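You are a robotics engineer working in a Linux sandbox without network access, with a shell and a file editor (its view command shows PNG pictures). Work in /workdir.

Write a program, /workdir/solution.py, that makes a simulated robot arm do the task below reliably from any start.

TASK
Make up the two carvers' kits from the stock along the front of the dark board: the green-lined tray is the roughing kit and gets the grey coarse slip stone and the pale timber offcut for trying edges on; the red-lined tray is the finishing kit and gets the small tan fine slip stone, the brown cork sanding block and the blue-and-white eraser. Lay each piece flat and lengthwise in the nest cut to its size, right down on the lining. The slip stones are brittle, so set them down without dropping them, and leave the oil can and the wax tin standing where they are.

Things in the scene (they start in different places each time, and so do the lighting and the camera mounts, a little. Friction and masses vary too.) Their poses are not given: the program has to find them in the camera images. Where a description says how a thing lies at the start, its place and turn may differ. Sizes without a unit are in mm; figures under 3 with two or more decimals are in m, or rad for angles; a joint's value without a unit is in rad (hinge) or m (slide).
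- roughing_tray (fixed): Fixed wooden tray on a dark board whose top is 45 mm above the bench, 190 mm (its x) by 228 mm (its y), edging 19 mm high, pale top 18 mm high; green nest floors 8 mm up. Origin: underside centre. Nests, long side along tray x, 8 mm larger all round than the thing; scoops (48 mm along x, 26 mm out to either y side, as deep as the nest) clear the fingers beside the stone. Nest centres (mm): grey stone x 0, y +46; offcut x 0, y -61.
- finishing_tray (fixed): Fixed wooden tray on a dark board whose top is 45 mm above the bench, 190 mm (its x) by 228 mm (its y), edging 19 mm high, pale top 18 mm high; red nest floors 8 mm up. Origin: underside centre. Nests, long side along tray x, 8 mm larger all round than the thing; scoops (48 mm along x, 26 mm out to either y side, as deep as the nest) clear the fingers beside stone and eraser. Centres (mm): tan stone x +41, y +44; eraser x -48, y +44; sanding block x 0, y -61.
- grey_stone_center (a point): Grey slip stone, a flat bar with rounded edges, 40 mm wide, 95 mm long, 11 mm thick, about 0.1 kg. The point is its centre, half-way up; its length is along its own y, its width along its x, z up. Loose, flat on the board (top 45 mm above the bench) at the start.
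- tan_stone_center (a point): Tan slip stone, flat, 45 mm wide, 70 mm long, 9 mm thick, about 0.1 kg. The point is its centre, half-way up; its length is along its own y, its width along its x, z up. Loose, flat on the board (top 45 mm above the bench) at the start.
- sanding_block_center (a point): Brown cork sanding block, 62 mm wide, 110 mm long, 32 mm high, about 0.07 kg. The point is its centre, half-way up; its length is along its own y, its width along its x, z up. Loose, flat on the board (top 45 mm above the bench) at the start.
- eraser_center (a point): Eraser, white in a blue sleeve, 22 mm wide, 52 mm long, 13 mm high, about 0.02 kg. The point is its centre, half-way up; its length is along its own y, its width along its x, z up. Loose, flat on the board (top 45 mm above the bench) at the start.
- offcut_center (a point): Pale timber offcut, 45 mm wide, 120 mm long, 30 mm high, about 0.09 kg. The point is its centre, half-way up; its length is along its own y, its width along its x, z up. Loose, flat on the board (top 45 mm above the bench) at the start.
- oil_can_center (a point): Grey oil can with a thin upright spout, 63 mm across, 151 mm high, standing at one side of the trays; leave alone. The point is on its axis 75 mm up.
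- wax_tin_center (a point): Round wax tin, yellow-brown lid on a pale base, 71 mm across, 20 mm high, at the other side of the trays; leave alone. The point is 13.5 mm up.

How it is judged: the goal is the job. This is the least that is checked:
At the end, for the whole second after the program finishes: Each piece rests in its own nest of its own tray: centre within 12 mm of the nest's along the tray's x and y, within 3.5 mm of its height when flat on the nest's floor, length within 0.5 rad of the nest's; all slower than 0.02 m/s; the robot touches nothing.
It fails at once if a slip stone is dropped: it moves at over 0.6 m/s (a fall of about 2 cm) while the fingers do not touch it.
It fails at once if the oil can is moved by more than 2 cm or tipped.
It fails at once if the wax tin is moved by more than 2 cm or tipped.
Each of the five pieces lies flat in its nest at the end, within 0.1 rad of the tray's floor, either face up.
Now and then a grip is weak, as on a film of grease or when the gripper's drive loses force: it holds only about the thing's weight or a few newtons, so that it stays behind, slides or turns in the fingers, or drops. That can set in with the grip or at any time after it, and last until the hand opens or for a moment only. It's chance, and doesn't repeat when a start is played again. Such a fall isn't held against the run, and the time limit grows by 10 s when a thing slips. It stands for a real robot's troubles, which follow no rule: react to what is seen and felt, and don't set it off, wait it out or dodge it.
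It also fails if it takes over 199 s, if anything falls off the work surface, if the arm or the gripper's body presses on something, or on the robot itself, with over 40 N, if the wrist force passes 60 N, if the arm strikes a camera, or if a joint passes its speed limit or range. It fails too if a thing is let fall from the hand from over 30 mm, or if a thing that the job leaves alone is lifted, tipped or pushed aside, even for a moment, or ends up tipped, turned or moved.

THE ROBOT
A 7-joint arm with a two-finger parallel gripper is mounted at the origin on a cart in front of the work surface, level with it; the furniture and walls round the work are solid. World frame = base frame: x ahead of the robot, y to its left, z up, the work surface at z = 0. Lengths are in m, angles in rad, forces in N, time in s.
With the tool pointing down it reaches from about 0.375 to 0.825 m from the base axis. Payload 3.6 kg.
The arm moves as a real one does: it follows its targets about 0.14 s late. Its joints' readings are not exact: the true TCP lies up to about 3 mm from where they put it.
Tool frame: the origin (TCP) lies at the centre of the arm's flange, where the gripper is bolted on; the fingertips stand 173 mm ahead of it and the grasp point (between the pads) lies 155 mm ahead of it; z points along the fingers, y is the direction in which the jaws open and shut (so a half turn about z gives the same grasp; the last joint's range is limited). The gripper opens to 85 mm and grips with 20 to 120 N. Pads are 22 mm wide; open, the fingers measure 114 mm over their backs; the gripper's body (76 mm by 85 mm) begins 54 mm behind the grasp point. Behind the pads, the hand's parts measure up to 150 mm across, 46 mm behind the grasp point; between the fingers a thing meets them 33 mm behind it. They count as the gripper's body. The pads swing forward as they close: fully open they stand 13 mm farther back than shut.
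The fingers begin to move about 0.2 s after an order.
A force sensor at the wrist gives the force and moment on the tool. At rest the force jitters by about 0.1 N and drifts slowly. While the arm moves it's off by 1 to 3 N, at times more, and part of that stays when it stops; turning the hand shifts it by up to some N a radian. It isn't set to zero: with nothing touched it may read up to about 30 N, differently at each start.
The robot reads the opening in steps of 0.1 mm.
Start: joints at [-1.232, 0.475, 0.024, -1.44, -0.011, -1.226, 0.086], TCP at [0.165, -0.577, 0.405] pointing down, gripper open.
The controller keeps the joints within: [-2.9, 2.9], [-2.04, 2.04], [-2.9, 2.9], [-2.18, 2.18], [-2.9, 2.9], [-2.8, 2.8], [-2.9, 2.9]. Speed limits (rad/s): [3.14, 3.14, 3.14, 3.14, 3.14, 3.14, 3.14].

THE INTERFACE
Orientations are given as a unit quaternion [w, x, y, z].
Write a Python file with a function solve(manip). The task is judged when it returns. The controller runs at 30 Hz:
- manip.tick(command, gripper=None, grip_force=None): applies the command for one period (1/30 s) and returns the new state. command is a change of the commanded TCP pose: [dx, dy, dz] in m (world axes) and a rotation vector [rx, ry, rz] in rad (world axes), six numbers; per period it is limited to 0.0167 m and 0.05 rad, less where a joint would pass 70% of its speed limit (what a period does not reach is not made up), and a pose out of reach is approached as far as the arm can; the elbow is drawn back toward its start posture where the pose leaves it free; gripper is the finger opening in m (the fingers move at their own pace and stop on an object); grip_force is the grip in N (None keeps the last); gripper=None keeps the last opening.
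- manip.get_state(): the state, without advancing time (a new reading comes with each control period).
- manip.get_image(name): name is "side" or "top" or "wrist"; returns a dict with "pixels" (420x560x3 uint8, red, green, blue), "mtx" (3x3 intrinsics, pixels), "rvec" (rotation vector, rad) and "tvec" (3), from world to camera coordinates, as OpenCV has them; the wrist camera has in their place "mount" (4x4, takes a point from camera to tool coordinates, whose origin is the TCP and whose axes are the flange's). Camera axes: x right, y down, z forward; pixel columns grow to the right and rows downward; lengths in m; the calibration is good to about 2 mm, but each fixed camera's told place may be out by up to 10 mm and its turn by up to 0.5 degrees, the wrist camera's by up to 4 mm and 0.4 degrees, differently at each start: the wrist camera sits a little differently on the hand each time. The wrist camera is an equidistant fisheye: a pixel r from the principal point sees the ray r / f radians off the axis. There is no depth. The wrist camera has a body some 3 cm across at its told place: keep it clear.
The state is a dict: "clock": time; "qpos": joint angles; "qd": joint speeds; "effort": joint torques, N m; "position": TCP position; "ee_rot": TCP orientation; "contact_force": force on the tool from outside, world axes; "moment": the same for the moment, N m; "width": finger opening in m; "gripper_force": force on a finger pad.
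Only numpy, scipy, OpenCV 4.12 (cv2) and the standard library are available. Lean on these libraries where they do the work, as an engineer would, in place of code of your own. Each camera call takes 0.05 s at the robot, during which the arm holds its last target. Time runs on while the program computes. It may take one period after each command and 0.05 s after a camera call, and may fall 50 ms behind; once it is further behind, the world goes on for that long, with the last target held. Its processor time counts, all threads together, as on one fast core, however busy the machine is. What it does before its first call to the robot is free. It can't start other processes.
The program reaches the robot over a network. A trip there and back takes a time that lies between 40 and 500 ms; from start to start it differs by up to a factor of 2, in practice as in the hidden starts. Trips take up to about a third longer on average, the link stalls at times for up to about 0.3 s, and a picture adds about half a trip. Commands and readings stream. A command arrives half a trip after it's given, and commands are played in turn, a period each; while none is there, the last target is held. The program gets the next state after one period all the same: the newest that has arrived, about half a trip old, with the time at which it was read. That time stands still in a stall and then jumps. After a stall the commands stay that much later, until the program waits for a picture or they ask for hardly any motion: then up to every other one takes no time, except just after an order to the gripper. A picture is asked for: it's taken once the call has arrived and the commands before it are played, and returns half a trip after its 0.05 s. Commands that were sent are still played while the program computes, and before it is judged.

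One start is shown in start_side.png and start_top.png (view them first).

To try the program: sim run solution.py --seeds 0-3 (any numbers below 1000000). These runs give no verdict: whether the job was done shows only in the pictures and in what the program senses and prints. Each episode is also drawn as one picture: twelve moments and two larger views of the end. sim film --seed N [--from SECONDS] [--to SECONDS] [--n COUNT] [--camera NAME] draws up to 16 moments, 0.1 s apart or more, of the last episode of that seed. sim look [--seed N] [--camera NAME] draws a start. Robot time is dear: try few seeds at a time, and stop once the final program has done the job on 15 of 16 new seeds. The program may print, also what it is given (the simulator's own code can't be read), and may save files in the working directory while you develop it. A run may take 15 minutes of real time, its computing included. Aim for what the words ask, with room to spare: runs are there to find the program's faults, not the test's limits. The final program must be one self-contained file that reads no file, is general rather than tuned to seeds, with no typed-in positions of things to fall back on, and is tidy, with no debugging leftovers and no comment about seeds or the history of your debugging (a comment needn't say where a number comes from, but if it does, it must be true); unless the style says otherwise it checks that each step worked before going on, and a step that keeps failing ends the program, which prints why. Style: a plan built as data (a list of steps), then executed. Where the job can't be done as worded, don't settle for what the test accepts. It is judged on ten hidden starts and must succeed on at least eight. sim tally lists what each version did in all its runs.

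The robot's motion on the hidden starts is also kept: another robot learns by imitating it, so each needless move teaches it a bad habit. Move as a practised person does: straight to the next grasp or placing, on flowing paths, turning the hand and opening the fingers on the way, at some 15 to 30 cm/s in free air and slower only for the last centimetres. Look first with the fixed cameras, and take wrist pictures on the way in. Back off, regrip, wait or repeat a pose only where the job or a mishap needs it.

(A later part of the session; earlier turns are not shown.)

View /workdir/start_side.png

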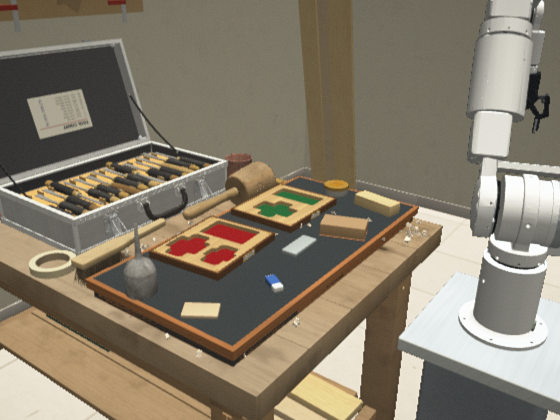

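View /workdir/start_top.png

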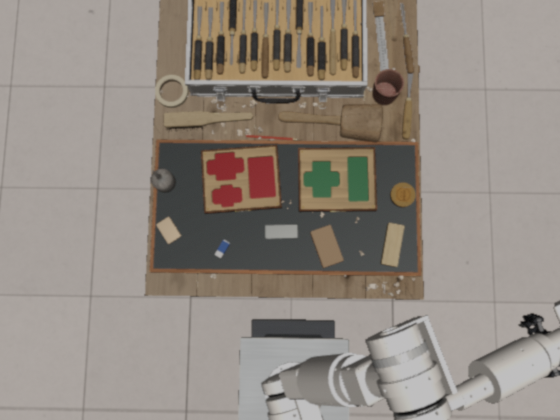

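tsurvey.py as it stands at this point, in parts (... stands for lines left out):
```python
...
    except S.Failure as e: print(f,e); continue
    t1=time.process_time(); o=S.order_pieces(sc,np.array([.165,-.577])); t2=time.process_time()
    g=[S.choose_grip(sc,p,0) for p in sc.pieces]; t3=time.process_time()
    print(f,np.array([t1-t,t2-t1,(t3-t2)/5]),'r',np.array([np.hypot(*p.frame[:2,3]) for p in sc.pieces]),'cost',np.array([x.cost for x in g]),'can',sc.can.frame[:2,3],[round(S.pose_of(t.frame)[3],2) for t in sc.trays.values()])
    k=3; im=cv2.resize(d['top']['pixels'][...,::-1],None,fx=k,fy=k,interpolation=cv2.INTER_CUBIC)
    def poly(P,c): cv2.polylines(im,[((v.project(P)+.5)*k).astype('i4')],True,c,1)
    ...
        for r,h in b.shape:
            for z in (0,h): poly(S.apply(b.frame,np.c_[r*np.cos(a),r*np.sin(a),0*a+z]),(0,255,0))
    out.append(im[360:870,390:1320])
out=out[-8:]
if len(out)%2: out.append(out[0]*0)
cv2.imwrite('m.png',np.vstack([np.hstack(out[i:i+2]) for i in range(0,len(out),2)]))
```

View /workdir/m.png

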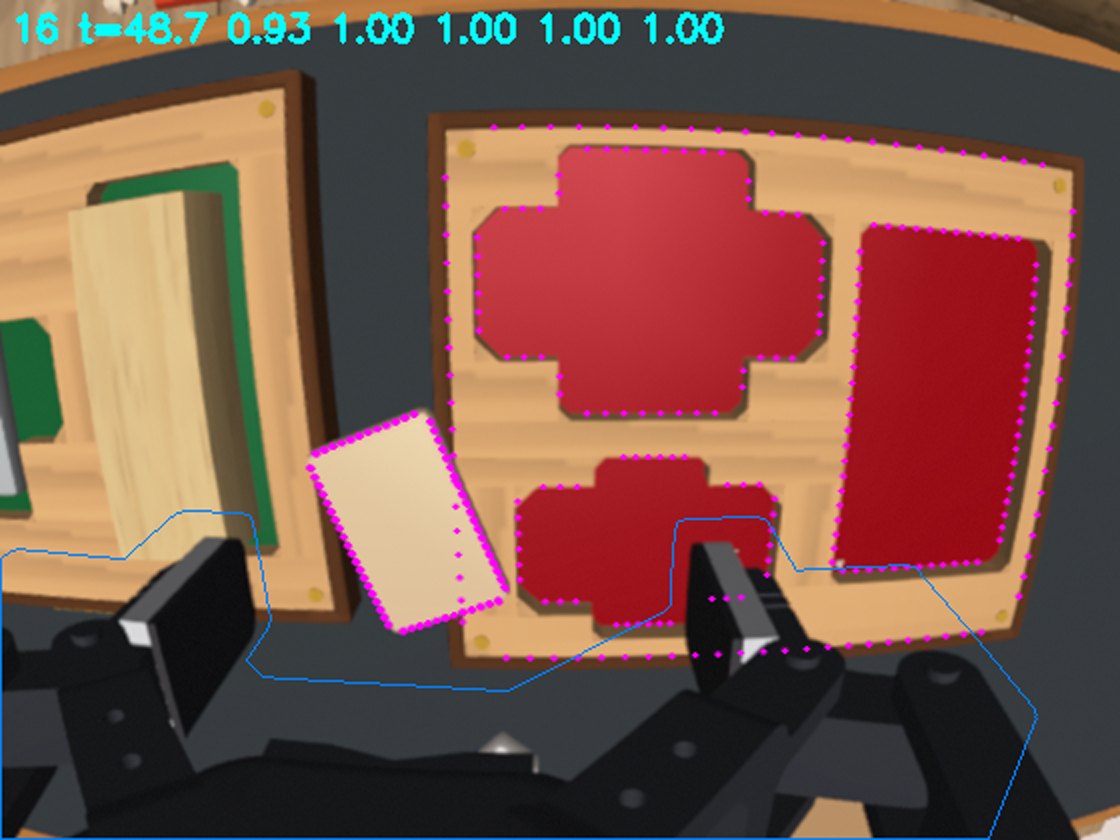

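```bash
cd /workdir; cat > col.py <<'E'
import pickle,glob,cv2,numpy as np,solution as S
np.set_printoptions(precision=2,suppress=True,linewidth=200)
for f in sorted(glob.glob('d/r_00[1-6]*'))[::2]:
    L=pickle.load(open(f,'rb'));print(f);done=set()
    for k,g,p,sup,h in L['fits']:
        if len(p)>130 or k in done: continue
        done.add(k)
        v=S.View(L['shots'][k][1],None,True);v.hidden=np.unpackbits(h).reshape(420,560);a=v.pixels.mean();v.even_exposure();gain=v.pixels.mean()/a
        m=cv2.erode(cv2.fillConvexPoly(np.zeros((420,560),'u1'),cv2.convexHull(p.astype('i4')),1),np.ones((9,9)))&(1-v.hidden)
        c=v.pixels[m>0];raw=np.median(c,0)/gain
        px=v.pixels[v.hidden==0];sh=S.shade(px);w=sh[(sh[:,0]>.05)&(sh[:,0]<.35)&(sh[:,2]>4.7)]
        print(k,len(p),round(sup,2),'gain %.2f'%gain,raw.round(),np.median(S.shade(c),0),'  pale',np.median(w,0) if len(w)>20000 else '')
E
python3 col.py; python3 - <<'E'
import pickle,cv2,numpy as np,solution as S
class M:
    def __init__(s,d): s.d=d
    def get_image(s,n): return s.d[n]
out=[]
for i in range(5):
    d=pickle.load(open(f'd/p0_{i}.pkl','rb'));sc=S.survey(S.fixed_view(M(d),'top'));v=S.fixed_view(M(d),'side')
    c=sc.can.frame[:3,3];u=np.cross(c-v.camera[:3,3],[0,0,1]);u/=np.linalg.norm(u)
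    a,z=np.meshgrid(np.arange(-.07,.07,.0004),np.arange(.18,-.03,-.0004))
    im=v.read(v.project(c+a[...,None]*u+z[...,None]*[0,0,1]))[0][...,::-1].astype('u1').copy()
    for zz in range(0,180,20): cv2.putText(im,str(zz)+'-',(0,int((180-zz)/.4)+5),0,.5,(0,255,255))
    cv2.line(im,(175,0),(175,600),(0,255,0));out.append(im)
cv2.imwrite('m.png',np.hstack(out))
E
```

View /workdir/m.png

```text
d/r_001_303.pkl
1 98 1.0 gain 0.76 [239. 221. 159.] [ 0.08 -0.32  5.07]   pale [ 0.09 -0.32  5.04]
2 98 1.0 gain 0.81 [240. 221. 159.] [ 0.08 -0.32  5.13]   pale [ 0.09 -0.32  5.12]
3 98 1.0 gain 0.97 [221. 194. 138.] [ 0.13 -0.33  5.19]   pale [ 0.2  -0.35  5.03]
4 98 0.84 gain 1.05 [210. 183. 130.] [ 0.14 -0.34  5.21]   pale [ 0.24 -0.39  5.06]
5 76 1.0 gain 0.79 [235. 237. 231.] [-0.   -0.03  5.24]   pale [ 0.16 -0.31  4.96]
6 76 1.0 gain 0.79 [238. 239. 233.] [-0.   -0.02  5.26]   pale 
7 76 1.0 gain 1.23 [168. 170. 163.] [-0.01 -0.05  5.34]   pale [ 0.24 -0.39  5.05]
8 76 1.0 gain 1.23 [169. 171. 163.] [-0.01 -0.05  5.34]   pale [ 0.24 -0.4   5.06]
9 40 1.0 gain 0.77 [ 77. 121. 203.] [-0.43  0.5   4.61]   pale [ 0.2  -0.38  4.93]
10 40 1.0 gain 0.79 [ 77. 124. 208.] [-0.45  0.5   4.64]   pale 
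11 40 0.9 gain 0.92 [ 73. 110. 186.] [-0.39  0.51  4.69]   pale [ 0.24 -0.39  5.02]
12 40 0.96 gain 0.96 [ 70. 106. 179.] [-0.39  0.51  4.69]   pale [ 0.24 -0.39  5.02]
13 100 1.0 gain 0.82 [213. 170. 121.] [ 0.22 -0.33  4.93]   pale [ 0.21 -0.33  4.93]
14 100 1.0 gain 0.92 [195. 156. 110.] [ 0.22 -0.34  4.95]   pale [ 0.22 -0.34  4.95]
15 100 0.97 gain 0.93 [188. 150. 106.] [ 0.22 -0.34  4.93]   pale [ 0.22 -0.34  4.93]
16 100 0.94 gain 0.97 [183. 146. 103.] [ 0.22 -0.34  4.94]   pale [ 0.23 -0.35  4.94]
17 64 1.0 gain 0.83 [251. 237. 193.] [ 0.06 -0.2   5.26]   pale [ 0.2  -0.38  5.01]
18 64 1.0 gain 0.83 [251. 236. 191.] [ 0.06 -0.21  5.25]   pale [ 0.2  -0.38  5.01]
19 64 1.0 gain 0.97 [240. 219. 168.] [ 0.09 -0.26  5.32]   pale [ 0.2  -0.3   4.95]
20 64 1.0 gain 0.96 [241. 220. 170.] [ 0.09 -0.25  5.31]   pale [ 0.2  -0.3   4.95]
d/r_003_301.pkl
1 100 1.0 gain 0.86 [208. 161. 106.] [ 0.25 -0.41  4.9 ]   pale [ 0.21 -0.35  4.92]
2 100 1.0 gain 1.02 [204. 158. 104.] [ 0.25 -0.41  5.05]   pale [ 0.22 -0.36  5.05]
3 100 1.0 gain 0.89 [216. 168. 110.] [ 0.25 -0.4   4.98]   pale [ 0.17 -0.35  5.05]
4 100 1.0 gain 1.00 [207. 160. 105.] [ 0.25 -0.41  5.05]   pale [ 0.22 -0.36  5.05]
5 100 0.97 gain 1.23 [189. 146.  95.] [ 0.25 -0.41  5.15]   pale [ 0.25 -0.42  5.16]
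6 100 0.98 gain 1.30 [178. 137.  90.] [ 0.25 -0.42  5.15]   pale [ 0.25 -0.43  5.16]
7 40 1.0 gain 0.93 [ 86. 134. 212.] [-0.43  0.45  4.86]   pale [ 0.11 -0.41  5.26]
8 40 1.0 gain 0.92 [ 86. 135. 213.] [-0.43  0.45  4.85]   pale [ 0.1  -0.43  5.25]
9 40 1.0 gain 1.38 [ 58.  93. 149.] [-0.45  0.46  4.89]   pale [ 0.25 -0.46  5.37]
10 40 1.0 gain 1.35 [ 60.  95. 152.] [-0.45  0.46  4.89]   pale [ 0.25 -0.46  5.37]
11 76 1.0 gain 0.94 [205. 209. 201.] [-0.02 -0.04  5.28]   pale [ 0.09 -0.41  5.29]
12 76 1.0 gain 0.92 [209. 213. 206.] [-0.02 -0.04  5.28]   pale 
13 76 0.97 gain 1.55 [132. 134. 129.] [-0.02 -0.04  5.34]   pale [ 0.26 -0.47  5.43]
14 76 1.0 gain 1.60 [121. 124. 119.] [-0.02 -0.04  5.29]   pale [ 0.26 -0.48  5.39]
15 98 1.0 gain 1.03 [241. 218. 145.] [ 0.1  -0.4   5.33]   pale [ 0.13 -0.4   5.32]
16 98 1.0 gain 0.93 [250. 234. 162.] [ 0.07 -0.36  5.3 ]   pale [ 0.09 -0.38  5.27]
17 98 1.0 gain 1.33 [214. 180. 118.] [ 0.17 -0.41  5.41]   pale [ 0.22 -0.46  5.41]
18 98 1.0 gain 1.44 [198. 166. 109.] [ 0.17 -0.41  5.42]   pale [ 0.25 -0.47  5.42]
19 64 1.0 gain 0.82 [236. 217. 169.] [ 0.09 -0.24  5.15]   pale [ 0.11 -0.3   5.13]
20 64 1.0 gain 0.88 [241. 223. 176.] [ 0.08 -0.23  5.25]   pale [ 0.08 -0.3   5.23]
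21 64 1.0 gain 1.14 [210. 182. 141.] [ 0.14 -0.25  5.32]   pale [ 0.2  -0.38  5.31]
22 64 1.0 gain 1.12 [214. 186. 144.] [ 0.14 -0.25  5.32]   pale [ 0.18 -0.41  5.32]
d/r_005_400.pkl
1 40 1.0 gain 0.71 [ 64. 105. 178.] [-0.46  0.51  4.37]   pale 
2 40 1.0 gain 0.66 [ 70. 114. 192.] [-0.46  0.5   4.38]   pale 
3 40 0.95 gain 0.87 [ 68. 110. 186.] [-0.46  0.51  4.62]   pale [ 0.23 -0.44  5.  ]
4 40 1.0 gain 0.70 [ 85. 137. 224.] [-0.45  0.48  4.61]   pale 
5 40 0.8 gain 1.03 [ 57.  94. 160.] [-0.47  0.52  4.63]   pale [ 0.26 -0.45  5.03]
6 40 0.84 gain 1.08 [ 55.  90. 154.] [-0.48  0.51  4.64]   pale [ 0.26 -0.45  5.03]
7 76 1.0 gain 0.80 [233. 236. 232.] [-0.01 -0.01  5.25]   pale 
8 76 1.0 gain 0.78 [235. 238. 234.] [-0.01 -0.01  5.24]   pale 
9 76 1.0 gain 1.00 [199. 202. 197.] [-0.02 -0.02  5.31]   pale [ 0.26 -0.45  5.01]
```

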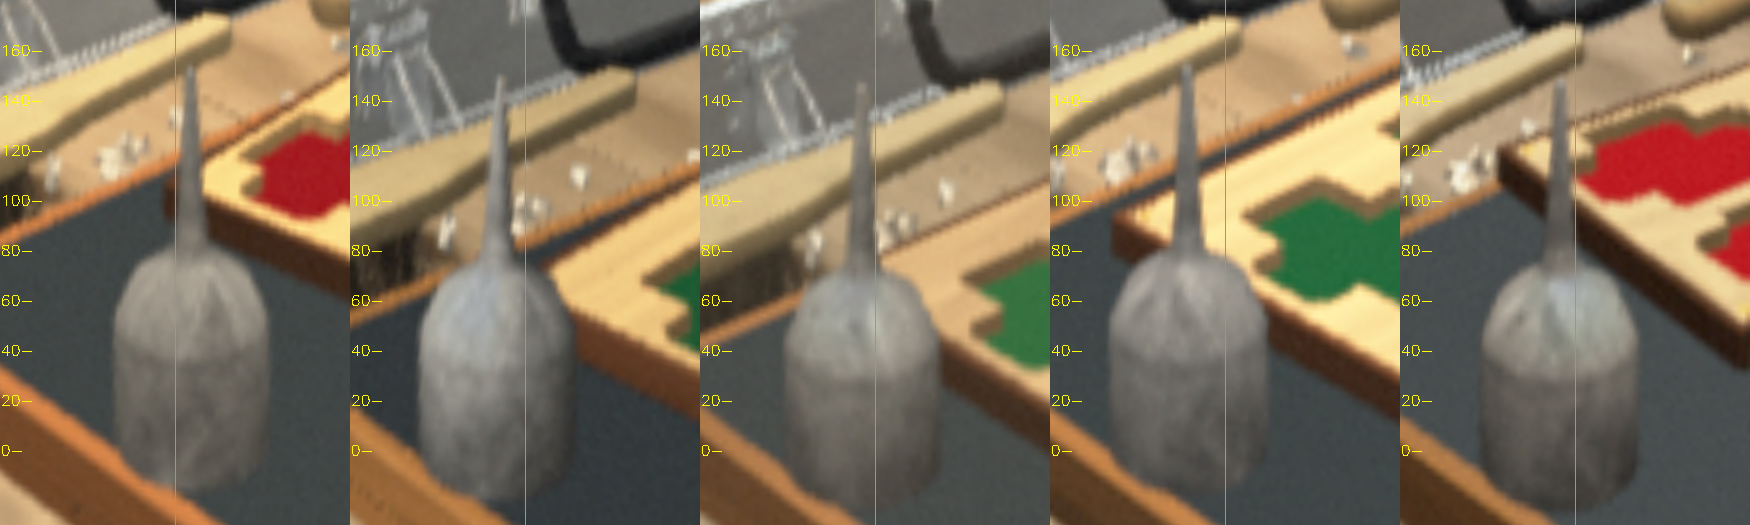

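```bash
cd /workdir; cp solution.py v1.py; cat > edit.py <<'E'
s=open('solution.py').read()
def rep(a,b):
    global s
    assert s.count(a)==1,(a,s.count(a)); s=s.replace(a,b)
def between(a,b,new):
    global s
    i=s.index(a); j=s.index(b,i); s=s[:i]+new+s[j:]
rep("least_squares, linear_sum_assignment","least_squares, linear_sum_assignment, linprog")
rep("NEST_FLOOR, TRAY_TOP = 0.008, 0.018      # above the board","NEST_FLOOR, TRAY_TOP, EDGING_TOP = 0.008, 0.018, 0.019      # above the board")
between("CAN_SHAPE =","\n# Robot","""CAN_SHAPE = [(0.032, 0.06), (0.026, 0.08), (0.016, 0.11), (0.008, 0.16)]    # radius, height
TIN_SHAPE = [(0.036, 0.026)]
""")
between("def finger_points","# ------",'''def finger_points(opening):
    """The undersides of the two fingertips."""
    across = opening / 2 + np.linspace(0, 0.0145, 4)
    return lattice(np.linspace(-0.011, 0.011, 6), np.r_[across, -across], [pad_setback(opening)])


def body_points(opening):
    """The undersides of the knuckles, the housing and the camera."""
    across = np.linspace(-1, 1, 11)
    return np.vstack([
        lattice((-0.015, 0, 0.015), across * (opening / 2 + 0.033), [pad_setback(opening) + 0.04]),
        lattice((-0.015, 0.015), across * 0.07, [0.08]),
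        lattice((-0.038, -0.02, 0.02, 0.038), across[::2] * 0.043, [0.072]),
        lattice((0.05, 0.068, 0.086), (-0.039, -0.019, 0.001), [0.122])])


''')
rep("""# ---------------------------------------------------------------- things
""","""# ---------------------------------------------------------------- things
# Each thing is a stack of flat-topped layers: `layers` gives for each the level
# distance of some points from its outline, and the height of its top.
""")
rep("""    def distance(self, points):
        return box_distance(apply(np.linalg.inv(self.frame), points), self.size / 2)
""","""    def layers(self, points):
        local = apply(level(yaw=-pose_of(self.frame)[3]), points - self.frame[:3, 3])
        yield box_distance(local[..., :2], self.size[:2] / 2), apply(self.frame, self.corners())[:, 2].max()
""")
between('''    def distance(self, points):
        """From the walls''',"    def covers",'''    def layers(self, points):
        local = apply(np.linalg.inv(self.frame), points)
        outside = box_distance(local[..., :2], TRAY_SIZE / 2)
        yield outside, BOARD + NEST_FLOOR
        yield np.maximum(outside, -self.cut_distance(local)), BOARD + TRAY_TOP
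        yield np.maximum(outside, -outside - EDGING), BOARD + EDGING_TOP

''')
between('''    def distance(self, points):
        local = points - self''',"# ------",'''    def layers(self, points):
        from_axis = np.linalg.norm(points[..., :2] - self.frame[:2, 3], axis=-1)
        return [(from_axis - radius, BOARD + height) for radius, height in self.shape]


def room_from(things, points):
    """Level distance of each point from what reaches its height; negative inside."""
    room = np.where(points[..., 2] < BOARD + 0.0005, -0.05, 1.0)
    for thing in things:
        for distance, top in thing.layers(points):
            room = np.minimum(room, np.where(points[..., 2] < top + 0.0005, distance, 1.0))
    return room


def height_under(things, points, margin=0.0):
    """Height of the surface at each point, with the things grown by the margin."""
    return np.max([np.where(distance < margin, top, BOARD)
                   for thing in things for distance, top in thing.layers(points)], 0)


class Scene:
    def __init__(self, pieces, trays, can, tin):
        self.pieces, self.trays, self.can, self.tin = pieces, trays, can, tin
        self.stock_row = np.array([piece.frame[:2, 3] for piece in pieces])

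    def things(self, but=None):
        return [t for t in (*self.pieces, *self.trays.values(), self.can, self.tin) if t is not but]


''')
rep("""        self.pixels = np.asarray(shot["pixels"], np.float32)
""","""        self.pixels = EXPAND_HIGHLIGHTS[np.asarray(shot["pixels"])]
""")
rep('''def shade(colours):''','''# The cameras compress the brightest fifth of their range, which would shift the hues.
LEVELS = np.arange(256, dtype=np.float32)
EXPAND_HIGHLIGHTS = np.minimum(LEVELS, 204) - 51 * np.log(1 - np.maximum(LEVELS - 204, 0) / 55)


def shade(colours):''')
rep("piece.rounding, 0.003)","piece.rounding, piece.size[0] / 36)")
between("    for rest in (NEST_FLOOR, TRAY_TOP) if","def survey_tray",'''    return settle(view, scene, piece, seen)


''')
rep('''def find_piece(''','''def settle(view, scene, piece, seen):
    """One picture tells height and tilt only roughly: take them from what the piece rests on."""
    underside = plane_grid((0, 0, -piece.size[2] / 2), *piece.size[:2] / 2, 0.0025).reshape(-1, 3)
    plane_terms = np.c_[np.ones(len(underside)), underside[:, :2]]
    rests = []
    for margin in (-0.002, 0.0, -0.005, 0.002):
        heights = height_under(scene.things(but=piece), apply(seen, underside), margin)
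        z, along, across = linprog((1, 0, 0), -plane_terms, -heights, bounds=(None, None)).x
        if np.hypot(along, across) < 0.9:
            x, y, _, yaw, _, _ = pose_of(seen)
            rests.append(frame([x, y, z + piece.size[2] / 2, yaw, -np.arcsin(along), np.arcsin(across)]))

    def mismatch(rest):
        return np.abs(apply(rest, piece.corners()) - apply(seen, piece.corners())).max()

    rest = min(rests, key=mismatch, default=None)
    print("DBG settle", [(pose_of(r)[[2, 4, 5]], round(float(mismatch(r)), 4)) for r in rests])
    if rest is None or mismatch(rest) > 0.009:
        return seen
    return fit_piece(view, piece, rest, (0.004, 0.004, 1e-5, 0.05, 1e-5, 1e-5), (6, 3))[0]


def find_piece(''')
# survey
between("    raised = (brightness >","    found = []",'''    raised = ((brightness > 1.15 * background + 15) | (colourfulness > 0.35)) & board & off_trays
    raised = cv2.morphologyEx(raised.astype(np.uint8), cv2.MORPH_CLOSE, disc(3))
    raised = cv2.morphologyEx(raised, cv2.MORPH_OPEN, disc(9))

''')
between("    found = []","# ------",'''    found = blobs(raised, 120)
    if len(found) < len(pieces):
        raise Failure("the pieces on the board cannot be told apart")
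    boxes = [cv2.minAreaRect(grid[blob][:, :2].astype(np.float32)) for blob in found]
    looks = np.array([(max(box[1]), min(box[1]), np.median(colourfulness[blob]))
                      for box, blob in zip(boxes, found)])
    misfit = [np.abs((looks - (*p.size[:2], p.colourfulness)) / (0.01, 0.01, 0.2)).sum(1) for p in pieces]
    left_over = board & off_trays
    for piece, index in zip(pieces, linear_sum_assignment(misfit)[1]):
        centre, sides, angle = boxes[index]
        x, y, _ = view.slide(np.r_[centre, grid[0, 0, 2]], BOARD + piece.size[2])
        yaw = np.radians(angle) + (np.pi / 2 if sides[1] > sides[0] else 0)
        piece.frame = level(x, y, BOARD + piece.size[2] / 2, wrap(yaw, np.pi))
        left_over &= cv2.dilate(found[index].astype(np.uint8), disc(7)) == 0

    def round_thing(shape, evidence, height):
        kernel = disc(int(2 * shape[0][0] / step) | 1).astype(np.float32)
        score = cv2.filter2D((evidence * left_over).astype(np.float32), -1, kernel)
        centre = grid[score > 0.9 * score.max()].mean(0)
        return Bystander(shape, level(*view.slide(centre, BOARD + height)[:2], BOARD))

    can = round_thing(CAN_SHAPE, np.clip(brightness - background - 6, 0, 25) * (colourfulness < 0.22), 0.04)
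    tin = round_thing(TIN_SHAPE, colourfulness > 0.5, 0.02)
    return Scene(pieces, trays, can, tin)


''')
between("STOCK = [","CAN_SHAPE",'''STOCK = [  # name, size, lining, nest centre, has scoops, rounding, colourfulness
    ("grey stone", (0.095, 0.040, 0.011), "green", (0.0, 0.046), True, 0.003, 0.05),
    ("offcut", (0.120, 0.045, 0.030), "green", (0.0, -0.061), False, 0.0, 0.32),
    ("tan stone", (0.070, 0.045, 0.009), "red", (0.041, 0.044), True, 0.003, 0.25),
    ("eraser", (0.052, 0.022, 0.013), "red", (-0.048, 0.044), True, 0.001, 0.55),
    ("sanding block", (0.110, 0.062, 0.032), "red", (0.0, -0.061), False, 0.001, 0.4),
]
''')
rep("below its top\n","below its top\n    colourfulness: float             # 0 for grey, 1 for a pure colour\n")
between("        parts = [lattice","        for part in parts",'''        parts = [lattice((-0.024, 0.024), (-0.04, 0.04), (0.088, 0.1))]
        for side in (-1, 1):
            parts.append(lattice((-0.011, 0.011), side * (half + np.array([0.001, 0.014])), (tip, tip + 0.04)))
            parts.append(np.vstack([
                lattice((-0.018, 0.018), side * (half + np.array([0.005, 0.028])), [tip + 0.04]),
                lattice((-0.018, 0.018), side * np.array([0.009, 0.07]), [0.092])]))
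''')
rep("apply(hand, part), 5)","apply(hand, part), 3)")
rep('Grip = namedtuple("Grip", "pose opening room cost")','''# span: the piece's size between the pads; fits_nest: it can go into its nest held so
Grip = namedtuple("Grip", "pose opening span fits_nest room cost")''')
between("def choose_grip","def steps_for",'''def ways_to_hold(piece):
    """Cost, span, fitness for the nest, and hand frame at the middle of the piece's underside."""
    length, width, height = piece.size
    in_scoop = SCOOP_LENGTH / 2 - 0.015 if piece.scooped else 0.025
    for shift, pitch in product((0, -0.008, 0.008, -0.02, 0.02, -0.032, 0.032, -0.044, 0.044), (0, -0.35, 0.35)):
        if abs(shift) < length / 2 - 0.003:
            fits_nest = abs(shift) < in_scoop
            yield (60 * abs(shift) + 6 * abs(pitch) + 3 * (not fits_nest), width, fits_nest,
                   frame([shift, 0, -height / 2, 0, pitch, 0]))
    if length < MAX_OPENING - 0.01:
        for shift in (0, 0.01 - width / 2, width / 2 - 0.01):
            yield 3.5 + 60 * abs(shift), length, False, level(0, shift, -height / 2, np.pi / 2)


def choose_grip(scene, piece, yaw_now):
    """The grip with room for the hand that is nearest the middle and needs the least turning."""
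    height = piece.size[2]
    lowest = 0.002 if piece.scooped else TRAY_TOP - NEST_FLOOR + 0.004    # tips above its underside
    tray_yaw = wrap(pose_of(scene.trays[piece.lining].frame)[3], np.pi)
    others = scene.things(but=piece)
    sizes = lattice((0.012, 0.009, 0.006, 0.004), np.linspace(lowest, height - 0.004, 5))
    gaps, tip_heights = sizes.T
    best = None
    for (cost, span, fits_nest, hold), flip in product(ways_to_hold(piece), (0, np.pi)):
        if best and cost > best.cost:
            continue
        hand = within_reach(piece.frame @ hold @ level(z=-pad_setback(span), yaw=flip))
        pose = hand_pose(hand)
        cost += 0.3 * (abs(pose[3] - yaw_now) + abs(pose[3] - tray_yaw) + abs(twist(pose)) / 2)
        if abs(twist(pose)) > MAX_TWIST or (best and cost > best.cost):
            continue
        openings = np.minimum(span + 2 * gaps, MAX_OPENING)
        rises = np.outer(tip_heights, piece.frame[:3, 2])
        tips = np.array([np.vstack([finger_points(w), finger_points(span)]) for w in openings])
        body = np.array([body_points(w) for w in openings])
        tip_room, body_room = (room_from(others, apply(hand, part) + rises[:, None]).min(1)
                               for part in (tips, body))
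        room = np.minimum(tip_room, body_room - 0.003)
        costs = (cost + 60 * (0.012 - gaps) + 4 * (tip_heights - lowest) / (height - lowest)
                 + 500 * np.maximum(0.004 - room, 0) + 3000 * np.maximum(0.001 - room, 0)
                 + 100 * np.maximum(0.02 - body_room, 0))
        i = costs.argmin()
        if best is None or costs[i] < best.cost:
            best = Grip(pose + np.r_[rises[i], 0, 0, 0], openings[i], span, fits_nest, room[i], costs[i])
    return best


def free_spot(scene, piece):
    """Frame for the piece at the nearest place in the stock row with room all round it."""
    row = scene.stock_row
    around = plane_grid((0, 0, 0), *(piece.size[:2] / 2 + (0, 0.025)), 0.008).reshape(-1, 3)
    spots = [level(max(np.median(row[:, 0]), MIN_WRIST_RADIUS), y, BOARD + piece.size[2] / 2, yaw)
             for y in np.linspace(row[:, 1].min(), row[:, 1].max(), 40) for yaw in (0, np.pi / 2)]
    rooms = room_from(scene.things(but=piece), np.array([apply(spot, around) for spot in spots])).min(1)
    ways = np.array([np.linalg.norm((spot - piece.frame)[:2, 3]) for spot in spots])
    return spots[np.argmax(np.minimum(rooms, 0.02) - 0.02 * ways)]


def order_pieces(scene, start):
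    """The order with the least empty travel that takes hemmed-in pieces late."""
    fingers = {p: apply(p.frame, finger_points(p.size[1] + 0.024)) * (1, 1, 0) + (0, 0, BOARD + 0.002)
               for p in scene.pieces}
    hemmed_in = [(p, other) for p, other in permutations(scene.pieces, 2)
                 if room_from([other], fingers[p]).min() < 0.004]
    nests = {p: scene.trays[p.lining].seat(p)[:2, 3] for p in scene.pieces}

    def cost(order):
        stops = [start[:2]] + [nests[p] for p in order]
        travel = sum(np.linalg.norm(p.frame[:2, 3] - stop) for p, stop in zip(order, stops))
        # The first grasp is the least exact: the camera's place on the hand is learnt from it.
        return travel + sum((order.index(p) < order.index(other)) + (p is order[0]) for p, other in hemmed_in)

    return min(permutations(scene.pieces), key=cost)


''')
rep("np.vstack([BODY_POINTS, finger_points(MAX_OPENING)])","np.vstack([body_points(MAX_OPENING), finger_points(MAX_OPENING)]) - (0, 0, 0.015)")
rep("""            room = [self.scene.can.distance(apply(frame(pose), hand)).min()
""","""            room = [room_from([self.scene.can], apply(frame(pose + 0.01 * UP), hand)).min()
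""") if 0 else None
rep("self.scene.can.distance(apply(frame(pose), hand)).min()","room_from([self.scene.can], apply(frame(pose), hand)).min()")
rep(" - (0, 0, 0.015)","")
rep("""        self.in_hand = None              # frame""","""        self.grip = None
        self.lost_at = None              # the hand's frame when the grip was last checked
        self.in_hand = None              # frame""")
rep("""    def holding(self, piece):
        return abs(self.arm.width - piece.size[1]) < 0.004
""","""    def holding(self):
        return abs(self.arm.width - self.grip.span) < 0.004
""")
s=s.replace("self.holding(piece)","self.holding()").replace("self.slipped(piece)","self.slipped()").replace("def slipped(self, piece)","def slipped(self)")
rep("""        grip = choose_grip(self.scene, piece, arm.target[3])
        if grip.room < -0.002:""","""        grip = self.grip = choose_grip(self.scene, piece, arm.target[3])
        if grip.room < -0.002:""")
between("        expected = pose_of(np","    def check_hold",'''        self.in_hand = np.linalg.inv(hand) @ piece.frame
        self.in_hand[1, 3] = 0                                 # the pads centre it
        seen, support = fit_piece(view, piece, hand @ self.in_hand,
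                                  (0.004, 0.004, 0.003, 0.03, 0.03, 0.03), (14, 6, 3))
        self.in_hand_seen = np.linalg.inv(hand) @ seen if support > 0.6 else self.in_hand.copy()
        print(f"DBG   inhand sup {support:.2f} {pose_of(self.in_hand_seen)} exp {pose_of(self.in_hand)}")
        if support > 0.6:
            self.note_camera_error(1, self.in_hand_seen[1, 3])
            turned = pose_of(self.in_hand_seen)[3] - pose_of(self.in_hand)[3]
            self.in_hand = level(yaw=turned) @ self.in_hand
            self.in_hand[:2, 3] = self.in_hand_seen[:2, 3]
        if not grip.fits_nest:
            print(f"{piece.name}: it can only be held awkwardly here, moving it to free board")
            self.mishaps[piece] += 1
            return [Step(action, piece) for action in (Job.park, Job.approach, Job.grasp)]

    def pose_to_put(self, place):
        """The hand's pose that has the held piece resting in this frame."""
        hands = [place @ level(yaw=flip) @ np.linalg.inv(self.in_hand) for flip in (0, np.pi)]
        pose = min(map(hand_pose, hands), key=lambda pose: abs(twist(pose)))
        pose[4] = np.clip(pose[4], -MAX_PITCH, MAX_PITCH)
        pose[:3] = place[:3, 3] - frame(pose)[:3, :3] @ self.in_hand[:3, 3]
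        tips = apply(frame(pose), finger_points(self.grip.span))
        return pose + max((height_under(self.scene.trays.values(), tips) - tips[:, 2]).max(), 0) * UP

''')
between("    def check_hold","    def withdraw",'''    def slipped(self):
        self.lost_at = self.arm.hand()
        return not self.holding()

    def check_hold(self, piece):
        """If the grip has gone, note where, and make sure that the fingers are empty."""
        arm = self.arm
        if self.holding():
            return
        piece.frame = self.lost_at @ self.in_hand
        if not arm.hold_until(lambda: arm.width < 0.004 or arm.state["gripper_force"] < 2, 0.4):
            self.put_down(piece)
        raise Mishap("it slipped from the fingers")

    def put_down(self, piece):
        """Feel the way down with a piece that cannot be placed properly, and let it go."""
        arm = self.arm
        free_force = arm.upward_force
        arm.follow(stroke((BOARD + 0.002 - arm.target[2]) * UP, 0.008),
                   lambda: arm.upward_force > free_force + 4, brake=0)
        arm.back_off()
        arm.hold(0.6, opening=min(arm.width + 0.02, MAX_OPENING))
        piece.frame = arm.hand() @ self.in_hand

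    def bring_over(self, piece, place):
        """Carry the piece to just above a place, watching the grip."""
        pose = self.pose_to_put(place)
        on_board = pose[2] - (place[2, 3] - piece.size[2] / 2 - BOARD)
        above = np.r_[pose[:2], on_board + HOVER_HEIGHT, pose[3:]]
        lift = max(on_board + CARRY_HEIGHT, self.arm.target[2] + 0.04)
        while not self.travel(above, lift, alarm=self.slipped):
            self.check_hold(piece)

    def set_down(self, piece, place):
        """Lower the piece and let go; returns the picture taken as the fingers open."""
        arm = self.arm
        free_force = arm.upward_force
        if not arm.follow(descent(arm.target, self.pose_to_put(place), 0.014, 0.012), brake=0,
                          alarm=lambda: self.slipped() or arm.upward_force > free_force + 10):
            print(f"DBG lay alarm F {arm.upward_force-free_force:.1f} left {arm.hand()[2,3]-self.pose_to_put(place)[2]:.4f}")
            arm.back_off()
            self.check_hold(piece)
        opening = min(self.grip.span + 0.016, MAX_OPENING)
        arm.hold(0.45, opening=opening)
        print(f"DBG set F {arm.upward_force - free_force:.1f}")
        view = arm.look()
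        if not arm.hold_until(lambda: arm.width > opening - 0.004, 1.0):
            raise Failure("the fingers do not open")
        piece.frame = place
        return view

    def park(self, piece):
        """Put the piece on free board, where it can be gripped properly."""
        spot = free_spot(self.scene, piece)
        self.bring_over(piece, spot)
        self.set_down(piece, spot)

    def carry(self, piece):
        """Take the piece over its nest; measure the nest, and how the piece sits in the hand."""
        arm, tray = self.arm, self.scene.trays[piece.lining]
        self.bring_over(piece, tray.seat(piece))
        view = arm.settle_and_look()
        self.check_hold(piece)
        hand = arm.hand()
        seen = fit_held_piece(view, piece, hand, self.in_hand_seen)
        if seen is None:
            print(f"{piece.name}: not made out in the hand, going by the feel of the grip")
        else:
            slip = seen @ np.linalg.inv(self.in_hand_seen)
            moved = seen[:3, 3] - self.in_hand_seen[:3, 3]
            print(f"DBG carry moved {moved} tilt {tilt(slip):.3f} w {arm.width:.4f}")
            if np.linalg.norm(moved) > 0.0025 or tilt(slip) > 0.07:
                print(f"{piece.name}: it has shifted in the fingers, allowing for that")
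                self.in_hand[:3, :3] = slip[:3, :3] @ self.in_hand[:3, :3]
                self.in_hand[:3, 3] += moved
        piece.frame = hand @ self.in_hand
        if not (self.measure_tray(view, tray) or self.measure_tray(arm.look(), tray)):
            self.put_down(piece)
            raise Mishap("its nest cannot be made out")

    def lay(self, piece):
        """Set the piece on the lining and see that it lies flat in the nest."""
        seat = self.scene.trays[piece.lining].seat(piece)
        view = self.set_down(piece, seat)
        piece.frame, support = fit_piece(view, piece, seat, (0.004, 0.004, 0.003, 0.05, 0.05, 0.02), (14, 6, 3))
        print(f"DBG lay sup {support:.2f} {pose_of(np.linalg.inv(seat) @ piece.frame)} t {self.arm.state['clock']:.1f}")
        piece.laid = support > 0.5 and self.seated(piece)
        if not piece.laid:
            raise Mishap("it does not seem to lie in its nest")

''')
between("def execute","def fixed_view",'''def execute(job, plan):
    """Work through the plan.  A step may call for extra steps; after a mishap, the
    piece's steps begin anew with a search."""
    while plan:
        action, piece = plan.pop(0)
        if piece and piece.laid:
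            continue
        if job.mishaps[piece] > MAX_MISHAPS:
            raise Failure(f"too many mishaps with the {piece.name}")
        try:
            plan = (action(job, piece) or []) + plan
        except Mishap as mishap:
            print(f"{piece.name}, {action.__name__}: {mishap}")
            print("DBG t", job.arm.state["clock"], pose_of(piece.frame))
            job.mishaps[piece] += 1
            plan = steps_for(piece, Job.search) + [step for step in plan if step.piece is not piece]


''')
rep("""        guess, _ = scan_for_piece(view, piece, surveyed""","""        piece.palette = None
        guess, _ = scan_for_piece(view, piece, surveyed""")
open('solution.py','w').write(s)
E
python3 edit.py; python3 tsurvey.py 'd/p0_*'
mkdir -p looks; for s in $(seq 100 139); do f=$(sim look --seed $s --camera top | awk '{print $2}'); cp $f looks/$s.png; done
python3 - <<'E'
import pickle,cv2,glob
d=pickle.load(open('d/p0_1.pkl','rb'))
for f in glob.glob('looks/*.png'):
    pickle.dump({'top':dict(d['top'],pixels=cv2.imread(f)[...,::-1].copy())},open(f[:-3]+'pkl','wb'))
E
sed -i 's/out=out\[-8:\]/out=[cv2.resize(o,None,fx=.5,fy=.5,interpolation=cv2.INTER_AREA) for o in out]/; s/if len(out)%2.*/out+=[out[0]*0]*(-len(out)%4)/; s/out\[i:i+2\]) for i in range(0,len(out),2)/out[i:i+4]) for i in range(0,len(out),4)/; s/True,c,1)/True,c,2)/; s/round(S.pose_of(t.frame)\[3\],2)/round(float(S.pose_of(t.frame)[3]),2)/' tsurvey.py; python3 tsurvey.py 'looks/*.pkl'
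```

View /workdir/m.png

```text
d/p0_0.pkl [0.15  0.005 0.008] r [0.526 0.442 0.436 0.481 0.482] cost [0.399 1.115 0.19  0.797 0.267] can [0.552 0.396] [np.float64(0.07), np.float64(0.14)]
d/p0_1.pkl [0.135 0.004 0.008] r [0.447 0.537 0.464 0.531 0.443] cost [0.839 0.893 0.588 1.009 0.438] can [0.622 0.394] [np.float64(0.12), np.float64(-0.12)]
d/p0_2.pkl [0.129 0.004 0.008] r [0.422 0.493 0.435 0.512 0.413] cost [0.65  0.533 0.444 0.491 0.021] can [0.611 0.388] [np.float64(-0.01), np.float64(-0.0)]
d/p0_3.pkl [0.129 0.004 0.007] r [0.429 0.442 0.541 0.447 0.464] cost [0.372 1.016 0.763 0.785 1.026] can [0.556 0.377] [np.float64(0.03), np.float64(0.06)]
d/p0_4.pkl [0.123 0.004 0.008] r [0.485 0.418 0.469 0.44  0.522] cost [0.137 0.05  0.951 0.473 1.065] can [0.553 0.383] [np.float64(0.1), np.float64(-0.15)]
d/p0_5.pkl [0.136 0.004 0.01 ] r [0.566 0.52  0.453 0.431 0.427] cost [0.148 1.069 0.819 0.594 0.968] can [ 0.591 -0.324] [np.float64(0.02), np.float64(-0.01)]
looks/100.pkl [0.155 0.005 0.008] r [0.464 0.606 0.481 0.462 0.478] cost [0.691 0.135 0.836 0.25  1.03 ] can [ 0.541 -0.302] [-0.07, -0.16]
looks/101.pkl [0.147 0.005 0.012] r [0.473 0.402 0.614 0.486 0.42 ] cost [0.178 0.754 1.563 0.682 1.062] can [0.601 0.397] [0.04, 0.05]
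looks/102.pkl [0.139 0.004 0.008] r [0.492 0.477 0.433 0.519 0.452] cost [0.936 0.182 0.042 0.739 1.079] can [0.629 0.379] [0.02, -0.0]
looks/103.pkl [0.145 0.005 0.009] r [0.514 0.468 0.443 0.398 0.416] cost [1.095 1.09  0.68  0.289 0.075] can [ 0.541 -0.311] [-0.06, -0.18]
looks/104.pkl [0.14  0.005 0.008] r [0.511 0.456 0.453 0.505 0.553] cost [0.91  0.503 0.938 0.861 0.979] can [ 0.589 -0.342] [-0.11, 0.09]
looks/105.pkl [0.152 0.005 0.008] r [0.597 0.443 0.474 0.463 0.463] cost [0.962 1.042 1.067 0.312 0.238] can [ 0.605 -0.336] [-0.08, 0.04]
looks/106.pkl [0.14  0.005 0.009] r [0.428 0.416 0.432 0.534 0.469] cost [0.924 1.155 0.866 0.181 0.305] can [ 0.577 -0.302] [-0.2, -0.16]
looks/107.pkl [0.14  0.005 0.008] r [0.484 0.42  0.425 0.44  0.505] cost [0.247 0.775 0.643 0.307 1.047] can [ 0.612 -0.332] [-0.13, -0.03]
looks/108.pkl [0.138 0.004 0.009] r [0.46  0.581 0.452 0.444 0.471] cost [0.536 0.312 0.849 0.277 1.129] can [0.598 0.377] [0.02, -0.12]
looks/109.pkl [0.129 0.004 0.01 ] r [0.394 0.511 0.519 0.405 0.448] cost [0.988 0.131 0.136 0.971 0.406] can [0.575 0.358] [-0.11, -0.1]
looks/110.pkl [0.128 0.004 0.007] r [0.447 0.448 0.592 0.41  0.471] cost [1.137 0.238 0.415 0.33  1.063] can [ 0.546 -0.314] [-0.04, -0.11]
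looks/111.pkl [0.123 0.004 0.008] r [0.468 0.405 0.672 0.569 0.456] cost [1.174 0.945 0.098 0.708 0.81 ] can [ 0.534 -0.016] [0.12, -0.02]
looks/112.pkl [0.127 0.004 0.008] r [0.465 0.509 0.57  0.455 0.432] cost [1.032 0.199 0.413 0.3   1.044] can [0.58  0.373] [-0.15, -0.0]
looks/113.pkl [0.136 0.004 0.008] r [0.608 0.498 0.499 0.428 0.468] cost [0.681 0.37  0.962 1.011 0.558] can [ 0.598 -0.318] [-0.02, -0.16]
looks/114.pkl [0.136 0.004 0.008] r [0.435 0.434 0.546 0.484 0.476] cost [0.186 0.52  0.418 0.088 0.363] can [0.572 0.387] [-0.11, 0.05]
looks/115.pkl [0.133 0.005 0.008] r [0.468 0.426 0.586 0.434 0.413] cost [0.71  0.276 0.886 0.266 1.081] can [0.591 0.381] [-0.18, -0.11]
looks/116.pkl [0.133 0.005 0.008] r [0.443 0.403 0.47  0.457 0.545] cost [0.679 0.99  0.935 0.108 0.655] can [ 0.572 -0.306] [-0.21, -0.12]
looks/117.pkl [0.134 0.004 0.008] r [0.521 0.483 0.454 0.418 0.46 ] cost [0.201 0.933 0.545 0.867 0.987] can [0.57  0.371] [-0.08, 0.03]
looks/118.pkl [0.139 0.005 0.008] r [0.43  0.58  0.484 0.475 0.422] cost [0.088 0.204 0.387 1.049 0.337] can [ 0.557 -0.308] [-0.04, -0.1]
looks/119.pkl [0.141 0.005 0.008] r [0.514 0.461 0.427 0.576 0.466] cost [0.572 0.718 0.376 0.785 0.521] can [ 0.61  -0.302] [-0.02, -0.09]
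looks/120.pkl [0.145 0.005 0.008] r [0.488 0.449 0.455 0.425 0.575] cost [0.802 1.077 0.464 0.522 0.677] can [ 0.561 -0.303] [0.01, -0.06]
looks/121.pkl [0.138 0.004 0.01 ] r [0.444 0.484 0.499 0.497 0.411] cost [0.83  0.299 1.139 0.701 1.006] can [0.575 0.409] [0.02, -0.09]
looks/122.pkl [0.139 0.005 0.011] r [0.523 0.441 0.492 0.452 0.444] cost [0.425 0.818 0.933 1.072 1.107] can [ 0.582 -0.31 ] [0.09, 0.08]
looks/123.pkl [0.145 0.005 0.008] r [0.439 0.435 0.459 0.552 0.576] cost [0.824 0.501 1.074 1.027 0.946] can [0.649 0.395] [-0.2, -0.01]
looks/124.pkl [0.138 0.005 0.008] r [0.397 0.406 0.499 0.449 0.491] cost [0.846 0.477 0.112 0.376 0.369] can [0.59  0.371] [-0.12, -0.11]
looks/125.pkl [0.145 0.005 0.008] r [0.581 0.464 0.444 0.443 0.524] cost [0.32  0.964 0.476 0.282 0.972] can [0.631 0.374] [0.04, 0.07]
looks/126.pkl [0.144 0.004 0.008] r [0.602 0.436 0.43  0.485 0.464] cost [0.348 1.101 0.176 0.42  0.951] can [ 0.613 -0.306] [-0.02, -0.1]
looks/127.pkl [0.148 0.005 0.009] r [0.561 0.528 0.458 0.428 0.514] cost [0.12  0.124 0.143 0.187 1.017] can [ 0.567 -0.336] [0.06, -0.09]
looks/128.pkl [0.141 0.005 0.008] r [0.456 0.524 0.575 0.449 0.445] cost [0.424 0.348 0.74  0.862 1.161] can [0.622 0.399] [-0.14, -0.04]
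looks/129.pkl [0.146 0.005 0.009] r [0.515 0.459 0.436 0.498 0.425] cost [0.192 0.269 0.906 0.355 0.331] can [0.589 0.398] [0.02, -0.16]
looks/130.pkl [0.145 0.005 0.008] r [0.624 0.543 0.521 0.427 0.463] cost [0.416 0.125 1.007 0.224 0.71 ] can [ 0.612 -0.3  ] [-0.12, -0.1]
looks/131.pkl [0.147 0.005 0.009] r [0.452 0.453 0.442 0.506 0.549] cost [0.977 0.169 0.218 0.658 1.046] can [ 0.61  -0.337] [-0.09, 0.04]
looks/132.pkl [0.153 0.005 0.008] r [0.487 0.425 0.535 0.53  0.469] cost [0.874 0.471 0.707 0.222 0.702] can [ 0.564 -0.307] [-0.06, 0.07]
looks/133.pkl [0.146 0.005 0.009] r [0.451 0.526 0.543 0.416 0.426] cost [1.102 1.013 0.125 0.228 0.068] can [0.612 0.382] [0.06, -0.14]
looks/134.pkl [0.14  0.005 0.008] r [0.399 0.532 0.436 0.479 0.436] cost [1.117 0.681 0.417 0.111 0.611] can [ 0.558 -0.342] [0.1, 0.07]
looks/135.pkl [0.134 0.004 0.01 ] r [0.46  0.58  0.45  0.428 0.478] cost [0.246 1.05  0.076 0.182 0.185] can [0.642 0.388] [0.1, 0.05]
looks/136.pkl [0.142 0.005 0.009] r [0.431 0.422 0.502 0.459 0.56 ] cost [0.608 1.023 0.253 0.87  0.818] can [ 0.561 -0.315] [0.02, -0.04]
looks/137.pkl [0.148 0.005 0.008] r [0.523 0.448 0.441 0.453 0.473] cost [0.243 0.895 0.698 0.063 0.62 ] can [0.595 0.395] [-0.15, -0.12]
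looks/138.pkl [0.148 0.005 0.009] r [0.458 0.423 0.469 0.397 0.569] cost [0.564 0.732 1.056 1.165 0.191] can [0.566 0.396] [0.09, -0.14]
looks/139.pkl [0.14  0.005 0.008] r [0.396 0.417 0.436 0.562 0.478] cost [0.302 0.837 0.76  0.149 1.173] can [0.57  0.385] [0.06, -0.18]
```

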